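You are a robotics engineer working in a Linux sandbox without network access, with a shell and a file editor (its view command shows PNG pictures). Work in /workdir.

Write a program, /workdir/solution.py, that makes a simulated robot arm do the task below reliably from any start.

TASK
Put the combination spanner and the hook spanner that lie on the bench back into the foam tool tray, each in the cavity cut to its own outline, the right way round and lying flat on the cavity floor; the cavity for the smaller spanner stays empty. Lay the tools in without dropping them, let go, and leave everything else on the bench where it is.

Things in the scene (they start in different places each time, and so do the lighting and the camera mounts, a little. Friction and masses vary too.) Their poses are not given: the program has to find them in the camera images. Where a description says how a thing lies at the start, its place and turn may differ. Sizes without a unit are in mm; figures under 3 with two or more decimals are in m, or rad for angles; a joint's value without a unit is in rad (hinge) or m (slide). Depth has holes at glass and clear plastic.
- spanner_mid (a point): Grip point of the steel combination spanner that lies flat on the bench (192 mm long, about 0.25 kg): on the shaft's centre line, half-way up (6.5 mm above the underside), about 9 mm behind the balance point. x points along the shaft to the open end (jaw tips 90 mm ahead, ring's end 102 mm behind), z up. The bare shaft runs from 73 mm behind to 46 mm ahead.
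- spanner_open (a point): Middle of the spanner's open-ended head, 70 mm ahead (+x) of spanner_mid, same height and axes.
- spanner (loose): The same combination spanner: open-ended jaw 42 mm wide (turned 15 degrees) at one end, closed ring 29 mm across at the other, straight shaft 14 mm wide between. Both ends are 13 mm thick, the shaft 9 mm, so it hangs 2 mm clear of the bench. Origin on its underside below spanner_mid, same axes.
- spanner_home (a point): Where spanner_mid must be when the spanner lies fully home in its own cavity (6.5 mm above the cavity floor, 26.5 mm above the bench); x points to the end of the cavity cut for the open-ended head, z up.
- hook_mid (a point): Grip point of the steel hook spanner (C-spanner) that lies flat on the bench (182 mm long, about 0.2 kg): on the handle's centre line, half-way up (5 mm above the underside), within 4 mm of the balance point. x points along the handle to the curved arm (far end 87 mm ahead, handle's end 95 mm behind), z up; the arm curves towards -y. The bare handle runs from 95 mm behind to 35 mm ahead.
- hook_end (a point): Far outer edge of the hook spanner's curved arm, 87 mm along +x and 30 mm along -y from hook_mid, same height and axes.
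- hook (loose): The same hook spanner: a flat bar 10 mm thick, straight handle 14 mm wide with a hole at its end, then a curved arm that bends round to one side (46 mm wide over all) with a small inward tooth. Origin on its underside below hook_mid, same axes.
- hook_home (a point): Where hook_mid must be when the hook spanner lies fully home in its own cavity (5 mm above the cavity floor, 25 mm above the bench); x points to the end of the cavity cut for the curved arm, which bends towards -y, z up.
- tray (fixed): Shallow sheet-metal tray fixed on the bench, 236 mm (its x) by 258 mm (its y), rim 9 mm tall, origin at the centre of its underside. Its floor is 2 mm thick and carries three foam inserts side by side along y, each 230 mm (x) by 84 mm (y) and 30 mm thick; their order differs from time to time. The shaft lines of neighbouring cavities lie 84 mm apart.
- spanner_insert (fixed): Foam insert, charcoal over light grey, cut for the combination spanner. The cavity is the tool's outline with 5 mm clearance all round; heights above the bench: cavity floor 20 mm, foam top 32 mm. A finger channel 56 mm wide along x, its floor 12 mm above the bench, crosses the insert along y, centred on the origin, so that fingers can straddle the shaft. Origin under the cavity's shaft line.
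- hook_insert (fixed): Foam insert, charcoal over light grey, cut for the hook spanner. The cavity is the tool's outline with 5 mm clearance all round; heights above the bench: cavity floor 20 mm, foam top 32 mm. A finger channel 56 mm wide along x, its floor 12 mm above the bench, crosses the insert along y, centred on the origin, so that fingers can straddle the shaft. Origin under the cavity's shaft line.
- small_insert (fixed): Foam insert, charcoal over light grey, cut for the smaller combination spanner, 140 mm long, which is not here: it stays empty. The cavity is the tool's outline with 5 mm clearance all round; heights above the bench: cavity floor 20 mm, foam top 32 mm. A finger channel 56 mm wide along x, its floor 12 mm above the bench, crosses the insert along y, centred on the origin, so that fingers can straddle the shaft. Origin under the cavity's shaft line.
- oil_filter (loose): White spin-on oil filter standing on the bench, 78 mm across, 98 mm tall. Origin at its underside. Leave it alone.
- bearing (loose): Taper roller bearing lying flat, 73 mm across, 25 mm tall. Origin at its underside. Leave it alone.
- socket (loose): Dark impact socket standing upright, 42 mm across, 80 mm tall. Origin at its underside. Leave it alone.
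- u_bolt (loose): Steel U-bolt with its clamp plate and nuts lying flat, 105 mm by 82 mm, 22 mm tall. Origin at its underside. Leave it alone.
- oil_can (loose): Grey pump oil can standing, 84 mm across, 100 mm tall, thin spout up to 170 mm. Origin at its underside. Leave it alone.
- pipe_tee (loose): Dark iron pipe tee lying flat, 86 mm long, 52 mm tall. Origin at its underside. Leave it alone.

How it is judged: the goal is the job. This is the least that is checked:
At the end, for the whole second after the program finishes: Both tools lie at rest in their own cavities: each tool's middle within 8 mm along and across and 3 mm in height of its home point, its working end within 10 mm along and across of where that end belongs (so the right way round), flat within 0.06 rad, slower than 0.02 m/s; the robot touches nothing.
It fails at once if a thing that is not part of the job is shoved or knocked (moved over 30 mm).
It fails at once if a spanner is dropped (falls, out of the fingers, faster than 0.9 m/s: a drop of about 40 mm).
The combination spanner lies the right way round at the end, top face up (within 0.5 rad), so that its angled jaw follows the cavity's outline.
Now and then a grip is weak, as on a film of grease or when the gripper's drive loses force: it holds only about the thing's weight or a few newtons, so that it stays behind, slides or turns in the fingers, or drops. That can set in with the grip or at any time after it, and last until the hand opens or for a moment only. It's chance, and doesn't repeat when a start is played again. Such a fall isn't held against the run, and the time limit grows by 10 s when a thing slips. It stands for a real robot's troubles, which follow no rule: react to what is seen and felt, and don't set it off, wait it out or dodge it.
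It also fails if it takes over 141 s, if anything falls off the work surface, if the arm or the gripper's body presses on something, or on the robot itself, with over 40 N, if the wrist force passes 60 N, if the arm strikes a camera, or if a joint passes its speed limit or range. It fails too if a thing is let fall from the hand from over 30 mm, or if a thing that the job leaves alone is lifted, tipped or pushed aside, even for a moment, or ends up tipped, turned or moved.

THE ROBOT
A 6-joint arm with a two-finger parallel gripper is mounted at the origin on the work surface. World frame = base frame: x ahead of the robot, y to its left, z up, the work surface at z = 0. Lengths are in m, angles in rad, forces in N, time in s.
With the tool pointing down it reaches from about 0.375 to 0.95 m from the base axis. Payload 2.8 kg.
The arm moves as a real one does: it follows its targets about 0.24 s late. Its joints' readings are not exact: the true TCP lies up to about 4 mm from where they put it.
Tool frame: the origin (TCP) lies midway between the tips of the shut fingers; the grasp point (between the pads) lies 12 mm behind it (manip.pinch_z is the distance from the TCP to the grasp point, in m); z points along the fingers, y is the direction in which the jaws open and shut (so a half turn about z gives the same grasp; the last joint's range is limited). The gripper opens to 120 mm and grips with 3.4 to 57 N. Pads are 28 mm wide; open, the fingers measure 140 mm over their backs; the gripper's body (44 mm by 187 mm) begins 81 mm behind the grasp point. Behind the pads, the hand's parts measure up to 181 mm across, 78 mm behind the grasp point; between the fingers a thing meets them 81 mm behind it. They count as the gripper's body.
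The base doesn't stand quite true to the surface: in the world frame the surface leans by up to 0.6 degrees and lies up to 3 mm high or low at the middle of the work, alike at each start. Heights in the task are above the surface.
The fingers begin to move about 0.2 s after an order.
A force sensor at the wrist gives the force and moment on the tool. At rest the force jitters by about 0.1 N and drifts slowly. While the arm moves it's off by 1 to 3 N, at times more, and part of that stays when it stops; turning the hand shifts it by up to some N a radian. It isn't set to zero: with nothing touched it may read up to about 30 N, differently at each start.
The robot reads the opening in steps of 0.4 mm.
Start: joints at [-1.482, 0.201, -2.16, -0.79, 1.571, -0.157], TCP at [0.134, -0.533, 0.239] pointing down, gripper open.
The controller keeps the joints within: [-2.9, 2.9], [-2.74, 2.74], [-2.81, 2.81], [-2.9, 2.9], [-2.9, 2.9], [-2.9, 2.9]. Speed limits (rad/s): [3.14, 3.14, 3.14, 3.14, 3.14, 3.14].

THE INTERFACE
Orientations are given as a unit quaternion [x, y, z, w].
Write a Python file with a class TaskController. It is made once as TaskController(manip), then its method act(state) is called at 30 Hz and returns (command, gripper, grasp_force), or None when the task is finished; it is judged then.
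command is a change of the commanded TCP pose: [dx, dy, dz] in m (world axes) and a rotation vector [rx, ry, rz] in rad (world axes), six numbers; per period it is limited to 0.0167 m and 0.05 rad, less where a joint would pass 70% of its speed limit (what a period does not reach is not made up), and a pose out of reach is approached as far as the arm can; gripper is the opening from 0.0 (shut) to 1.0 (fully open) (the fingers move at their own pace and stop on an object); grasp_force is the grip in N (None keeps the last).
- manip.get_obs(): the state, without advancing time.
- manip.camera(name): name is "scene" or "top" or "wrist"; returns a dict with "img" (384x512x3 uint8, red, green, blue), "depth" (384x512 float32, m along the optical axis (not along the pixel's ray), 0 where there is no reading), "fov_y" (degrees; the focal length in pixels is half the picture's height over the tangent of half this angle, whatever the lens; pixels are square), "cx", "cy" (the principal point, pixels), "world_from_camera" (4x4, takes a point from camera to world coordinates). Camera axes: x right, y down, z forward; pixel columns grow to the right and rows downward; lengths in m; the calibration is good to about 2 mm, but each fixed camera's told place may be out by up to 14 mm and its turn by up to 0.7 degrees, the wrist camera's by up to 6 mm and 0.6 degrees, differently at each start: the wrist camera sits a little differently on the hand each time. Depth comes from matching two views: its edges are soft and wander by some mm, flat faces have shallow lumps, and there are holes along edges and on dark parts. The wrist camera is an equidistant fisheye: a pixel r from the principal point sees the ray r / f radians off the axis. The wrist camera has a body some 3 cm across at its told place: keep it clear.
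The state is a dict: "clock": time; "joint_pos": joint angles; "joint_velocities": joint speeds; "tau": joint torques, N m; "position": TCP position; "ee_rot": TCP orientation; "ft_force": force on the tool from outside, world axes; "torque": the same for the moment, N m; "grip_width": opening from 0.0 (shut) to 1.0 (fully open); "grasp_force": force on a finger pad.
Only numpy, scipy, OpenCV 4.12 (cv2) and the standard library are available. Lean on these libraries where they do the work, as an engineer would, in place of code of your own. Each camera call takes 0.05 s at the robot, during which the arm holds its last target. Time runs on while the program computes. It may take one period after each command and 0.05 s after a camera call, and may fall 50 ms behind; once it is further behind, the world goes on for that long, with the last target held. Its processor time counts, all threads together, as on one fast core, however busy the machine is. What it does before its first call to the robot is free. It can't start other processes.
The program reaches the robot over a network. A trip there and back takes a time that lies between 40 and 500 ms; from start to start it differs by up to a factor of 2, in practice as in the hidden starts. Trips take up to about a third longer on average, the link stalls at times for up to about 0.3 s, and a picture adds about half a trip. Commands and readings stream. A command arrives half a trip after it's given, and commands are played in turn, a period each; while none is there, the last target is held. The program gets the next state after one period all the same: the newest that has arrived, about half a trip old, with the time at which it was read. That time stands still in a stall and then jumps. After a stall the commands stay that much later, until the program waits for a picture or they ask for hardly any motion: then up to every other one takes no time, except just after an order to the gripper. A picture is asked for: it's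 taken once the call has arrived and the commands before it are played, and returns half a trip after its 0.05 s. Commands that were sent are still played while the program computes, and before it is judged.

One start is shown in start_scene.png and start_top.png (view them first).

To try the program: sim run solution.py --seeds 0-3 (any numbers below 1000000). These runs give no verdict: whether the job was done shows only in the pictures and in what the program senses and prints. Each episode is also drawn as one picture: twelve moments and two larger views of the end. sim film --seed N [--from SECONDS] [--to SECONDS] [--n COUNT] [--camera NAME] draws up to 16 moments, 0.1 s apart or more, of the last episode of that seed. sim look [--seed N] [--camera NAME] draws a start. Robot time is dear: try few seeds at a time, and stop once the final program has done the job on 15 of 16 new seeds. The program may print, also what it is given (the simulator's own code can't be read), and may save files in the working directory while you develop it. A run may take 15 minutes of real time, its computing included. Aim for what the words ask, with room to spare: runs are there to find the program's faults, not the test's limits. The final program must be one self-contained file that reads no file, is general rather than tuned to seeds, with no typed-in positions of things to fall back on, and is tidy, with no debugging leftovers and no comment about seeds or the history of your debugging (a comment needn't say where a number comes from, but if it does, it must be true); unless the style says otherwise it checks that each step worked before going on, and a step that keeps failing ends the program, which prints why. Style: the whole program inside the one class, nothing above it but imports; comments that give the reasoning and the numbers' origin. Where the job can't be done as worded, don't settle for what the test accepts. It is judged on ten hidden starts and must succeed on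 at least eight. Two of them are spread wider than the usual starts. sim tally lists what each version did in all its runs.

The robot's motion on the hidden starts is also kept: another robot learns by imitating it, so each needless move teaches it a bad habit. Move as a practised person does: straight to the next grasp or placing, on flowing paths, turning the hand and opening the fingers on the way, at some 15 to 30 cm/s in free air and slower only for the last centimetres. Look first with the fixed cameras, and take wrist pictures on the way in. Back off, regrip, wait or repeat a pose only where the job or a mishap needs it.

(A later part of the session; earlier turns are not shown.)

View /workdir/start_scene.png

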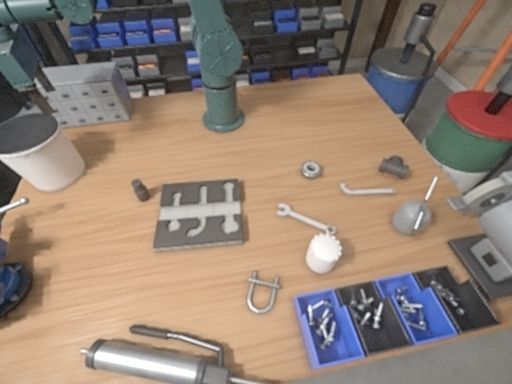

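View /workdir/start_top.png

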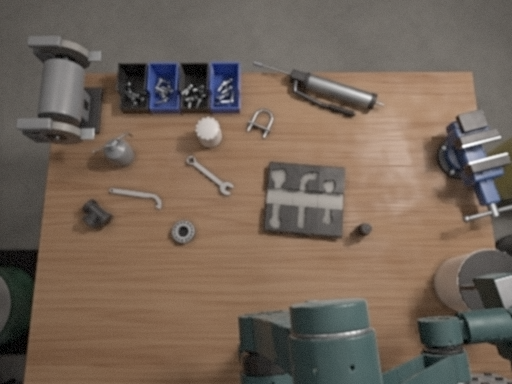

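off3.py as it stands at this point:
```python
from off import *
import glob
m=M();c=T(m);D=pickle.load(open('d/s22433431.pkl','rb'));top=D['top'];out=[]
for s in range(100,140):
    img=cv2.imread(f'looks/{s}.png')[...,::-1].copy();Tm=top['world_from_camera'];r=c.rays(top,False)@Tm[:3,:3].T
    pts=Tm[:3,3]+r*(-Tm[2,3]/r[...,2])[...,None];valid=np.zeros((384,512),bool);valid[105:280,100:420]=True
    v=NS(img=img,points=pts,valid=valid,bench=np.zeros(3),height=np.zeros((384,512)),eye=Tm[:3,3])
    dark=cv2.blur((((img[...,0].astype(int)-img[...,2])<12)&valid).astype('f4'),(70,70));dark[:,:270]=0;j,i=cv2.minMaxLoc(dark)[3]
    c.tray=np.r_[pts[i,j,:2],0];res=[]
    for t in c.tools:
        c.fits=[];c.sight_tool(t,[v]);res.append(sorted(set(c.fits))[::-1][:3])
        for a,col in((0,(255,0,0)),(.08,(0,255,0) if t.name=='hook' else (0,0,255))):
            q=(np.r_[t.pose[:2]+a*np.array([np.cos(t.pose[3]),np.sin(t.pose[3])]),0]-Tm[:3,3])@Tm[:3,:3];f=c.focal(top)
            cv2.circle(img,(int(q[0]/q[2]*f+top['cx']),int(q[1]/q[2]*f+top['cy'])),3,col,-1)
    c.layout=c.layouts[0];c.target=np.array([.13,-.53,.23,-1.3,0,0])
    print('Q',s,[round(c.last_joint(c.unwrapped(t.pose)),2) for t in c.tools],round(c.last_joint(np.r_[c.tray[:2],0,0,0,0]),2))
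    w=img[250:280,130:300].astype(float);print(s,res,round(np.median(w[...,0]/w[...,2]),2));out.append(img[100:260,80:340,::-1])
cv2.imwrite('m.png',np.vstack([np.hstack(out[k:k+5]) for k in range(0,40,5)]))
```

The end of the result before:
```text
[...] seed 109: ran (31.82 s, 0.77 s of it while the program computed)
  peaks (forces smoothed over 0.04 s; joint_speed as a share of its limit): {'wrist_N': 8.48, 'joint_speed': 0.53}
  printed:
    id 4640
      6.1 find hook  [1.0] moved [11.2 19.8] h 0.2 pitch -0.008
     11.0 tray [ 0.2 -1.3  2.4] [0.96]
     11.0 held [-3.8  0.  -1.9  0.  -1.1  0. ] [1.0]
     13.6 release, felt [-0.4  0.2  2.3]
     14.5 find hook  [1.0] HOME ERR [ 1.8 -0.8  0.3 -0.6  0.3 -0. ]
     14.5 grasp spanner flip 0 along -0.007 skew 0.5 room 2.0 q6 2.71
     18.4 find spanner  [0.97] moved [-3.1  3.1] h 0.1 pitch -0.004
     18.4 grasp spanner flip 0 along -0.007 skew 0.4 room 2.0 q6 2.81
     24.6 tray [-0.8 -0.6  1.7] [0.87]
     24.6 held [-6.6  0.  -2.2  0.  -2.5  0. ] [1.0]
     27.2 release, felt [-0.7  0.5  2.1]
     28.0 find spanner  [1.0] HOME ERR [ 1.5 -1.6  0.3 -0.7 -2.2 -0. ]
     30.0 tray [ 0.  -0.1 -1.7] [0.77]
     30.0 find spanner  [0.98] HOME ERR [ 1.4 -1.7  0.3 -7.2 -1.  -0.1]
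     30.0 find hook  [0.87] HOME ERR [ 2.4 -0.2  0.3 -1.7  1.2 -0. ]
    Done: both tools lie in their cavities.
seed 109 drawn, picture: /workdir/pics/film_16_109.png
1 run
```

```bash
cd /workdir; md5sum solution.py; sim run solution.py --seeds 2000-2007
cat > ends.py <<'E'
import cv2,numpy as np,glob,sys,os
I=[]
for s in sys.argv[1:]:
    im=cv2.imread(max(glob.glob(f'pics/film_*_{s}.png'),key=os.path.getmtime))
    a=cv2.resize(im[675+70:675+350,130:470],None,fx=1.2,fy=1.2);t=cv2.resize(im[675+50:675+330,600+80:600+500],(504,336));x=np.hstack([a,t]);cv2.putText(x,s,(5,20),0,.7,(0,255,255),2);I.append(x)
cv2.imwrite('m.png',np.vstack([np.hstack(I[k:k+2]) for k in range(0,len(I),2)]))
E
python3 ends.py $(seq 2000 2007)
```

View /workdir/m.png

```text
7cf7746eb18578ffb8c2445bf08e737f  solution.py
seed 2000: ran (30.77 s, 0.68 s of it while the program computed)
  peaks (forces smoothed over 0.04 s; joint_speed as a share of its limit): {'wrist_N': 7.94, 'joint_speed': 0.45}
  printed:
    Done: both tools lie in their cavities.
seed 2001: ran (31.16 s, 0.71 s of it while the program computed)
  peaks (forces smoothed over 0.04 s; joint_speed as a share of its limit): {'wrist_N': 10.92, 'joint_speed': 0.55}
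  printed:
    Done: both tools lie in their cavities.
seed 2002: ran (30.48 s, 0.62 s of it while the program computed)
  peaks (forces smoothed over 0.04 s; joint_speed as a share of its limit): {'wrist_N': 7.45, 'joint_speed': 0.34}
  printed:
    Done: both tools lie in their cavities.
seed 2003: ran (30.75 s, 0.63 s of it while the program computed)
  peaks (forces smoothed over 0.04 s; joint_speed as a share of its limit): {'wrist_N': 10.28, 'joint_speed': 0.51}
  printed:
    Done: both tools lie in their cavities.
seed 2004: ran (34.43 s, 0.62 s of it while the program computed)
  peaks (forces smoothed over 0.04 s; joint_speed as a share of its limit): {'wrist_N': 9.56, 'joint_speed': 0.35}
  printed:
    20.8 s, spanner: it slipped out of the fingers.
    Done: both tools lie in their cavities.
seed 2005: ran (31.2 s, 0.51 s of it while the program computed)
  peaks (forces smoothed over 0.04 s; joint_speed as a share of its limit): {'wrist_N': 9.26, 'joint_speed': 0.27}
  printed:
    Done: both tools lie in their cavities.
seed 2006: ran (31.35 s, 0.78 s of it while the program computed)
  peaks (forces smoothed over 0.04 s; joint_speed as a share of its limit): {'wrist_N': 8.91, 'joint_speed': 0.34}
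  printed:
    Done: both tools lie in their cavities.
seed 2007: ran (36.84 s, 0.78 s of it while the program computed)
  peaks (forces smoothed over 0.04 s; joint_speed as a share of its limit): {'wrist_N': 9.02, 'joint_speed': 0.3}
  printed:
    22.3 s, hook: it slipped out of the fingers.
    Done: both tools lie in their cavities.
seed 2000 drawn, picture: /workdir/pics/film_24_2000.png
seed 2001 drawn, picture: /workdir/pics/film_24_2001.png
seed 2002 drawn, picture: /workdir/pics/film_24_2002.png
seed 2003 drawn, picture: /workdir/pics/film_24_2003.png
seed 2004 drawn, picture: /workdir/pics/film_24_2004.png
seed 2005 drawn, picture: /workdir/pics/film_24_2005.png
seed 2006 drawn, picture: /workdir/pics/film_24_2006.png
seed 2007 drawn, picture: /workdir/pics/film_24_2007.png
8 run
```

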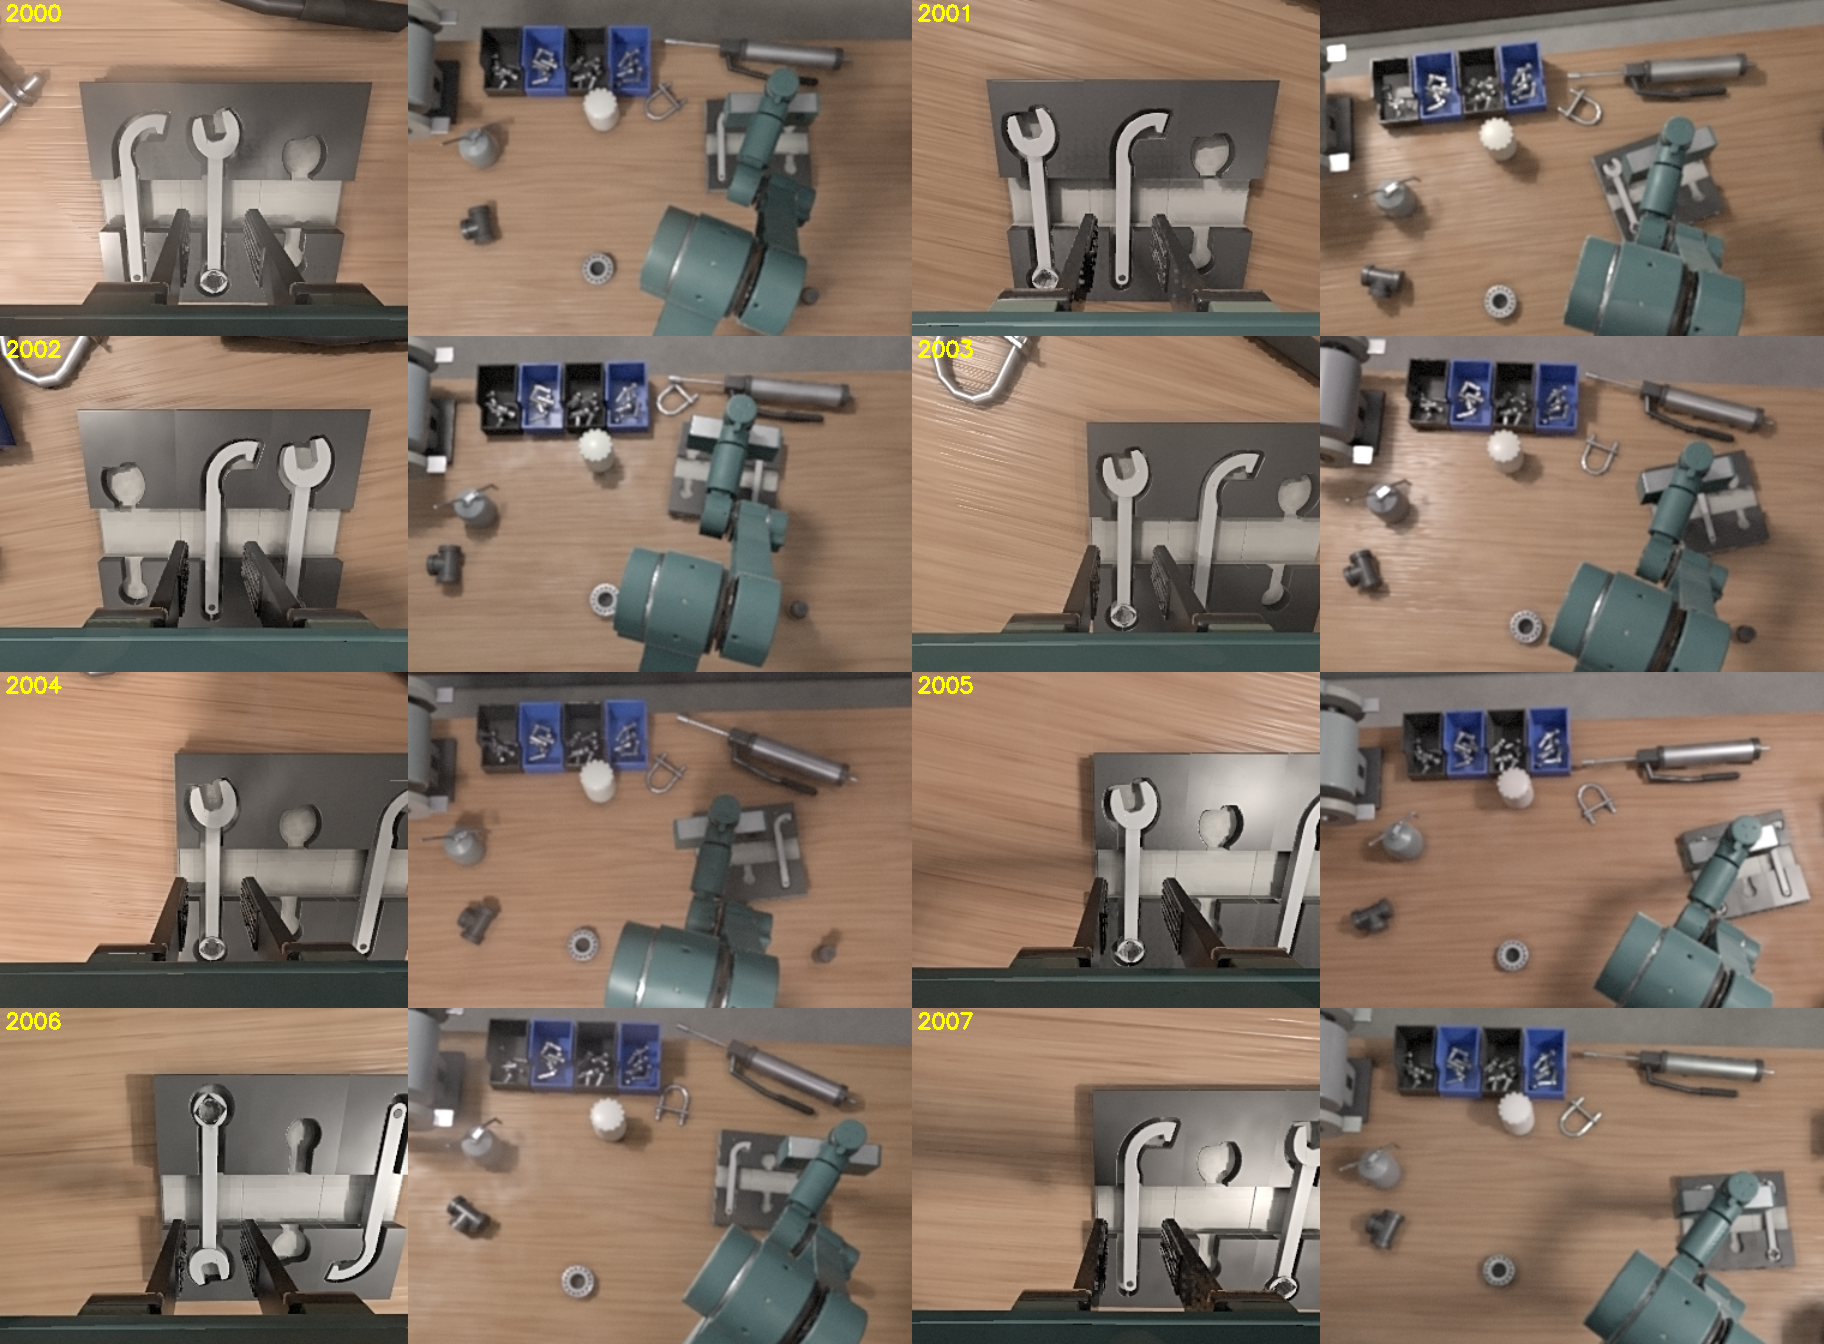

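```bash
cd /workdir; sim run solution.py --seeds 2008-2015 | grep -v drawn; sed -i 's/130:470\],None,fx=1.2,fy=1.2)/60:540],(576,336))/' ends.py; python3 ends.py $(seq 2008 2015)
for s in $(seq 2000 2015); do f=$(sim look --seed $s --camera top | awk '{print $2}'); mv $f looks/$s.png; done
python3 - <<'E'
import cv2,numpy as np,glob
I=[]
for s in range(2000,2016):
    e=cv2.resize(cv2.imread(glob.glob(f'pics/film_*_{s}.png')[0])[675:,600:],(512,384),interpolation=cv2.INTER_AREA);a=cv2.imread(f'looks/{s}.png')
    g=lambda x:cv2.GaussianBlur(cv2.cvtColor(x,6),(0,0),.7).astype('f4')
    a,e=g(a),g(e);e*=np.median(a[100:280,70:230])/np.median(e[100:280,70:230])
    x=np.clip(np.dstack([e,e,a])*1.3,0,255).astype('u1')[60:300,60:420];x=cv2.resize(x,None,fx=1.3,fy=1.3);cv2.putText(x,str(s),(5,20),0,.6,(0,255,255),2);I.append(x)
cv2.imwrite('m2.png',np.vstack([np.hstack(I[k:k+4]) for k in range(0,16,4)]))
E
```

View /workdir/m.png

View /workdir/m2.png

```text
seed 2008: ran (36.33 s, 0.75 s of it while the program computed)
  peaks (forces smoothed over 0.04 s; joint_speed as a share of its limit): {'wrist_N': 11.42, 'joint_speed': 0.49}
  printed:
    22.0 s, hook: it slipped out of the fingers.
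    Done: both tools lie in their cavities.
seed 2009: ran (30.87 s, 0.72 s of it while the program computed)
  peaks (forces smoothed over 0.04 s; joint_speed as a share of its limit): {'wrist_N': 8.5, 'joint_speed': 0.2}
  printed:
    Done: both tools lie in their cavities.
seed 2010: ran (32.37 s, 0.63 s of it while the program computed)
  peaks (forces smoothed over 0.04 s; joint_speed as a share of its limit): {'wrist_N': 8.38, 'joint_speed': 0.52}
  printed:
    Done: both tools lie in their cavities.
seed 2011: ran (32.77 s, 0.75 s of it while the program computed)
  peaks (forces smoothed over 0.04 s; joint_speed as a share of its limit): {'wrist_N': 11.12, 'joint_speed': 0.27}
  printed:
    Done: both tools lie in their cavities.
seed 2012: ran (39.3 s, 0.73 s of it while the program computed)
  peaks (forces smoothed over 0.04 s; joint_speed as a share of its limit): {'wrist_N': 8.17, 'joint_speed': 0.4}
  printed:
    Done: both tools lie in their cavities.
seed 2013: ran (29.68 s, 0.65 s of it while the program computed)
  peaks (forces smoothed over 0.04 s; joint_speed as a share of its limit): {'wrist_N': 15.49, 'joint_speed': 0.57}
  printed:
    Done: both tools lie in their cavities.
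seed 2014: ran (33.0 s, 0.73 s of it while the program computed)
  peaks (forces smoothed over 0.04 s; joint_speed as a share of its limit): {'wrist_N': 9.24, 'joint_speed': 0.54}
  printed:
    Done: both tools lie in their cavities.
seed 2015: ran (34.63 s, 0.9 s of it while the program computed)
  peaks (forces smoothed over 0.04 s; joint_speed as a share of its limit): {'wrist_N': 11.62, 'joint_speed': 0.43}
  printed:
    Done: both tools lie in their cavities.
8 run
```

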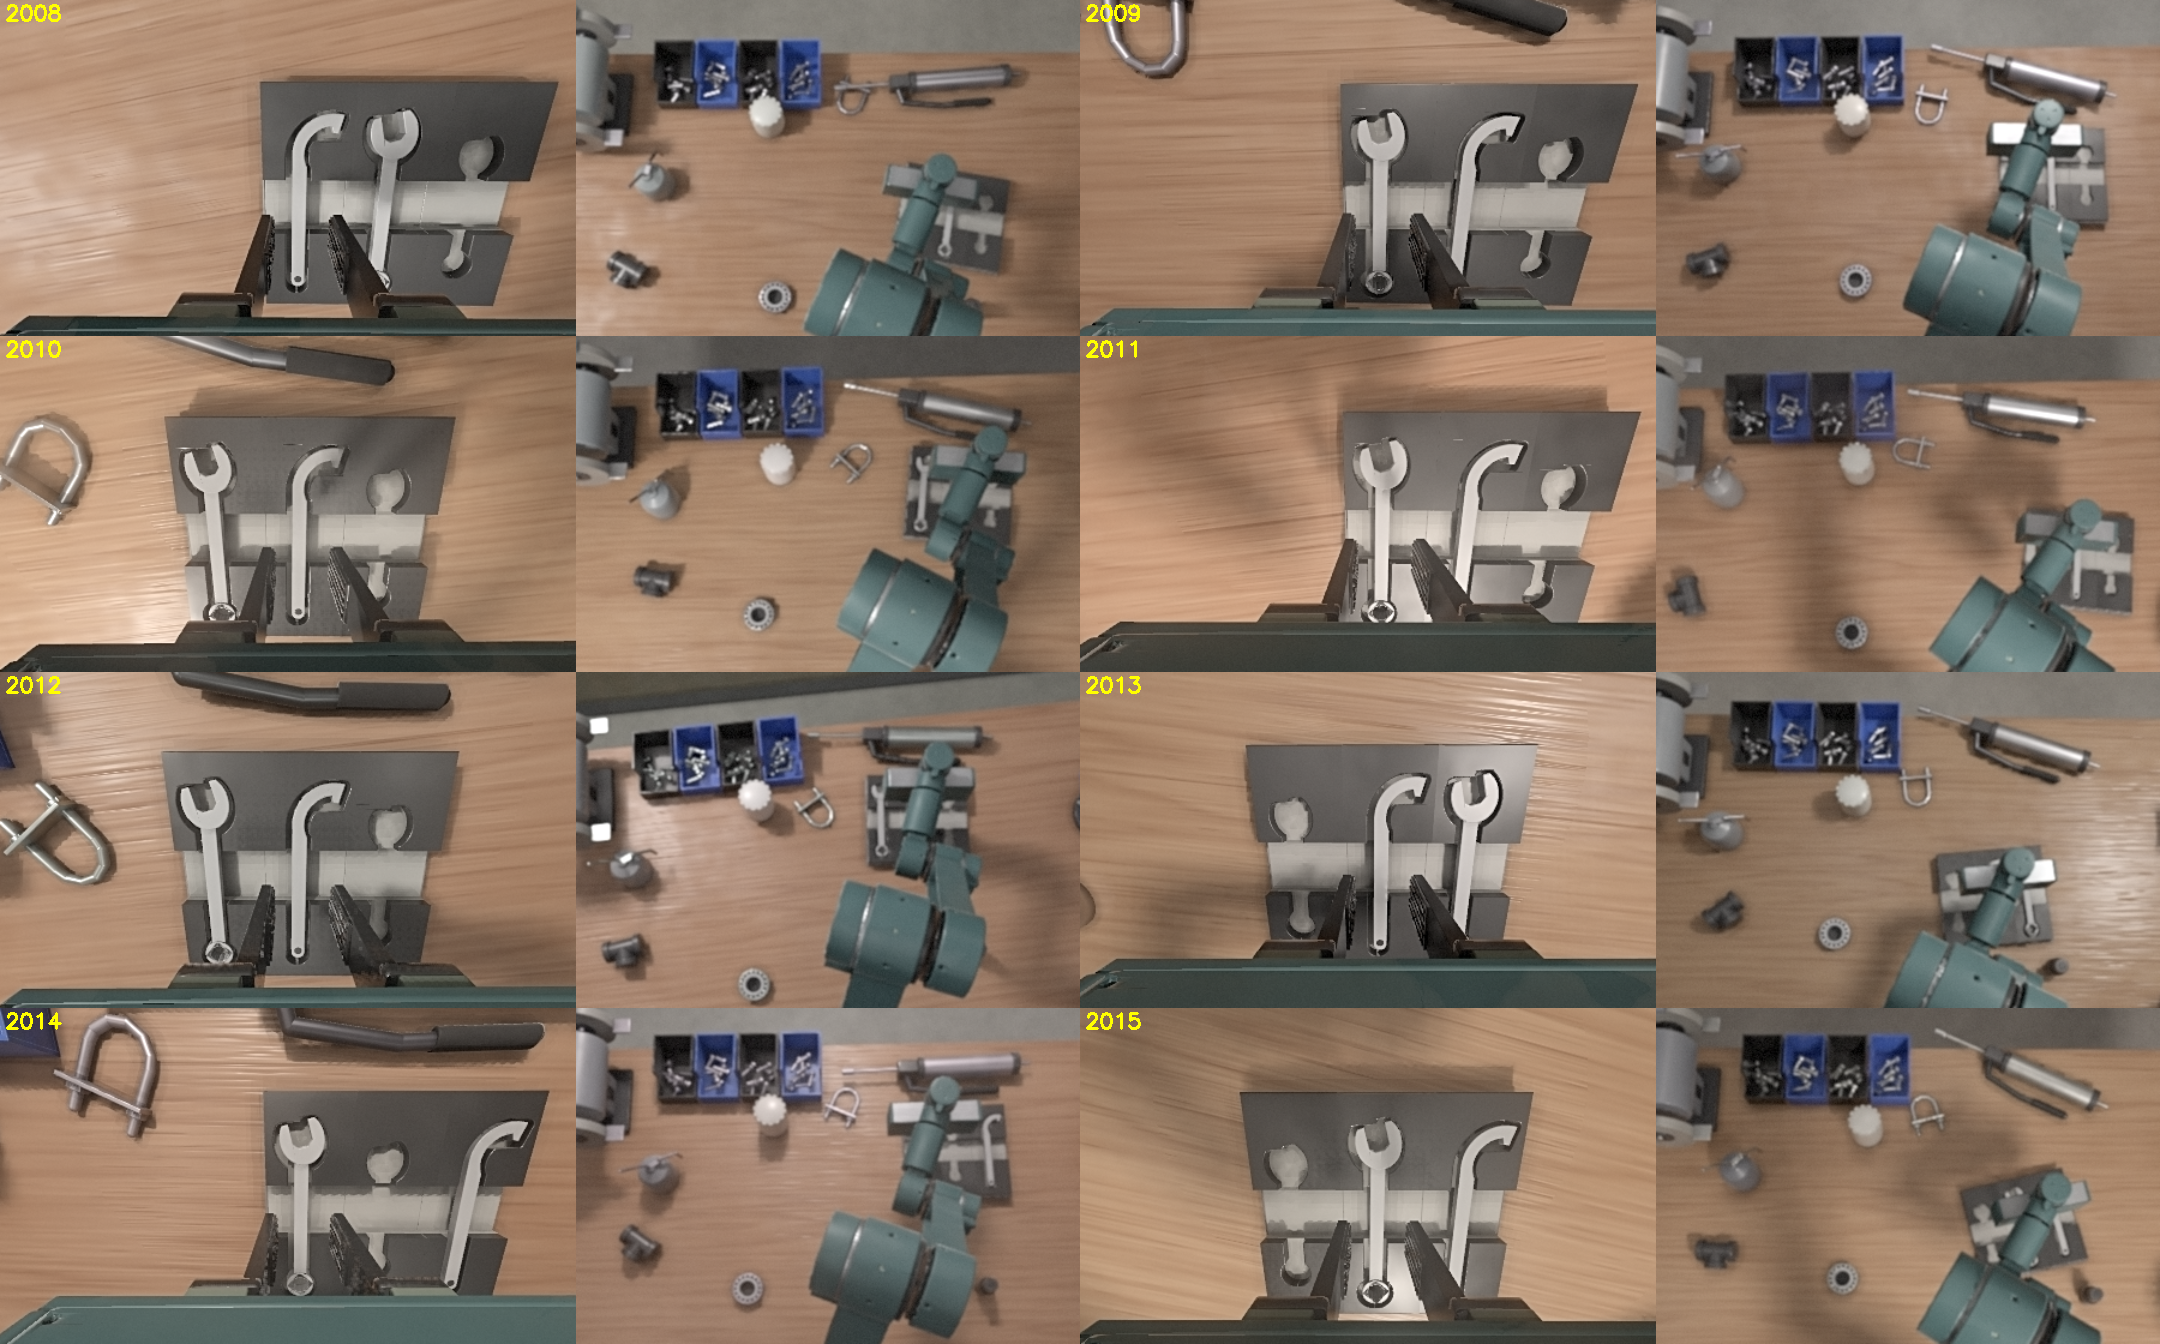

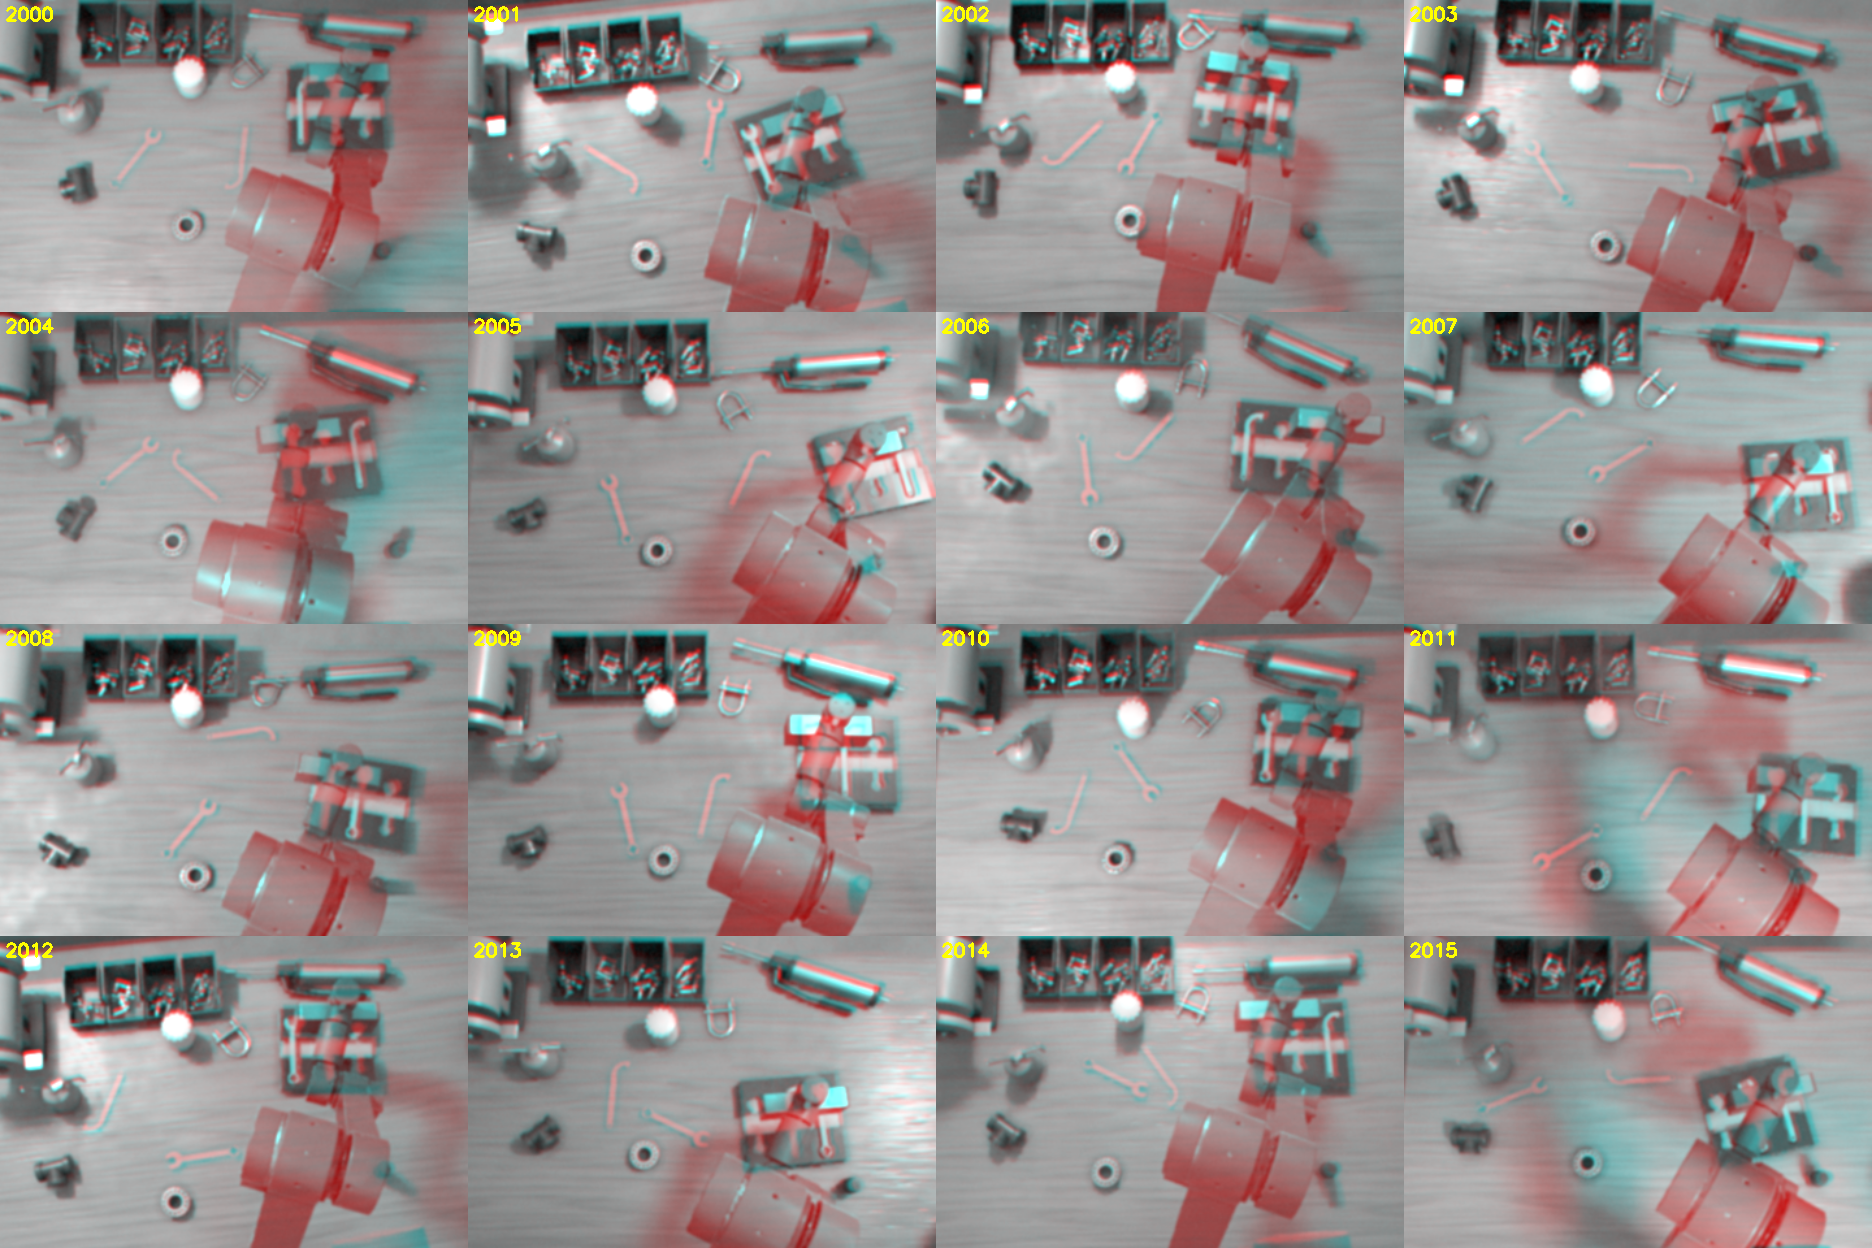

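```bash
cd /workdir; sim film --seed 2012 --from 18 --to 33 --n 16 --camera wrist; sim tally; md5sum solution.py; mkdir -p devtools; mv *.py m*.png d looks devtools/ ; mv devtools/solution.py .; rm -rf __pycache__; ls; grep -niE "seed|debug|open\(|pickle" solution.py; head -10 solution.py
```

View /workdir/pics/part_0_2012.png

```text
picture: /workdir/pics/part_1_2012.png
version 1, cap.py: 2 runs, on seeds 0-1; peak wrist force 0 N, highest fall 0 mm, largest shift of a thing to be left alone 0 mm
version 2, ex.py: 1 runs, on seeds 0; peak wrist force 42 N, highest fall 0 mm, largest shift of a thing to be left alone 0 mm
version 3, cal.py: 4 runs, on seeds 102,110,112,122; peak wrist force 26 N, highest fall 0 mm, largest shift of a thing to be left alone 0 mm
version 4, dev.py: 2 runs, on seeds 0-1; peak wrist force 10 N, highest fall 0 mm, largest shift of a thing to be left alone 0 mm
version 5, dev.py: 2 runs, on seeds 112,122; peak wrist force 10 N, highest fall 0 mm, largest shift of a thing to be left alone 0 mm
version 6, dev.py: 2 runs, on seeds 3-4; peak wrist force 14 N, highest fall 1 mm, largest shift of a thing to be left alone 0 mm
version 7, dev.py: 2 runs, on seeds 5-6; peak wrist force 11 N, highest fall 0 mm, largest shift of a thing to be left alone 0 mm
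version 8, dev.py: 1 runs, on seeds 109; peak wrist force 8 N, highest fall 0 mm, largest shift of a thing to be left alone 0 mm
version 9, solution.py as it stands: 16 runs, on seeds 2000-2015; peak wrist force 16 N, highest fall 0 mm, largest shift of a thing to be left alone 0 mm
7cf7746eb18578ffb8c2445bf08e737f  solution.py
devtools
pics
solution.py
start_scene.png
start_top.png
import itertools
from types import SimpleNamespace

import cv2
import numpy as np
from scipy import ndimage, optimize
from scipy.spatial.transform import Rotation


class TaskController:
```

```text
The path /workdir/pics/part_0_2012.png does not exist. Please provide a valid path.
```

View /workdir/pics/part_1_2012.png

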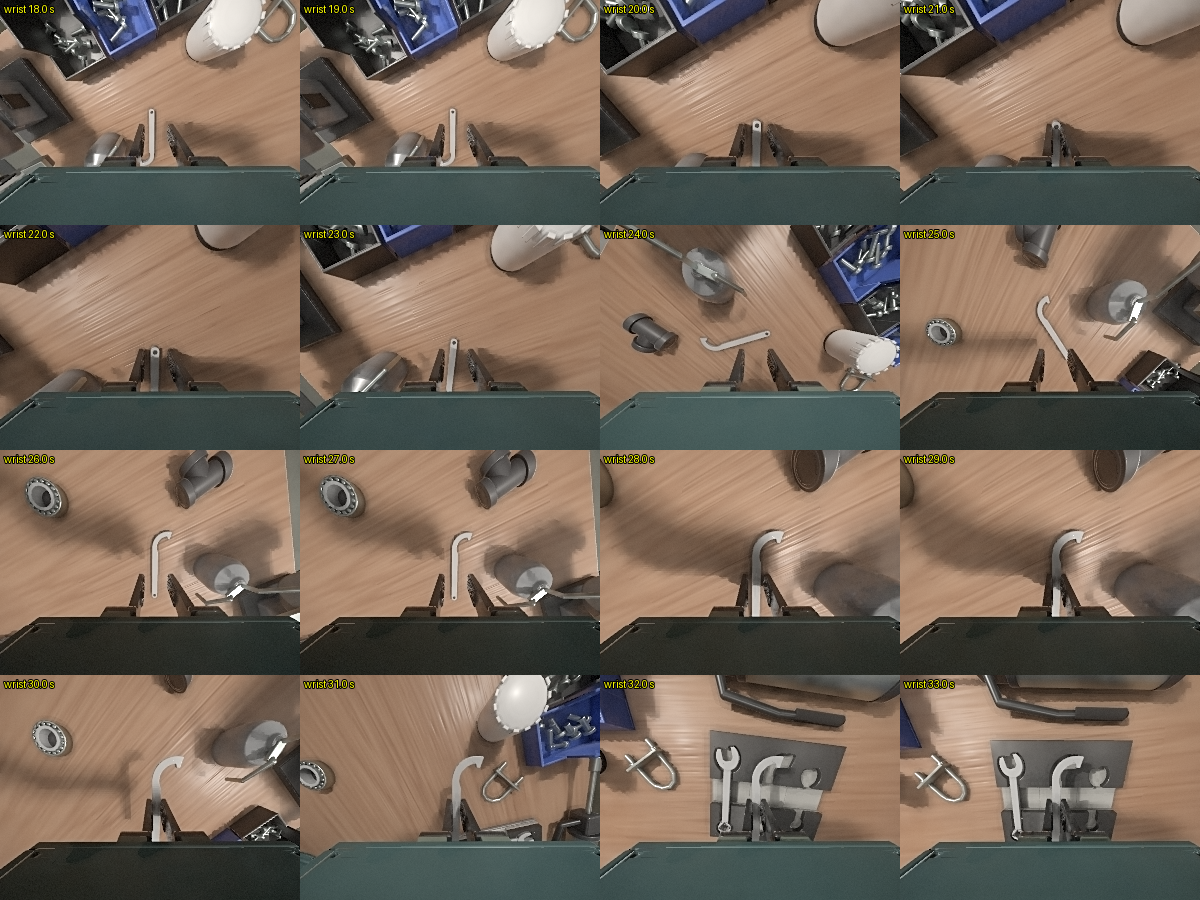

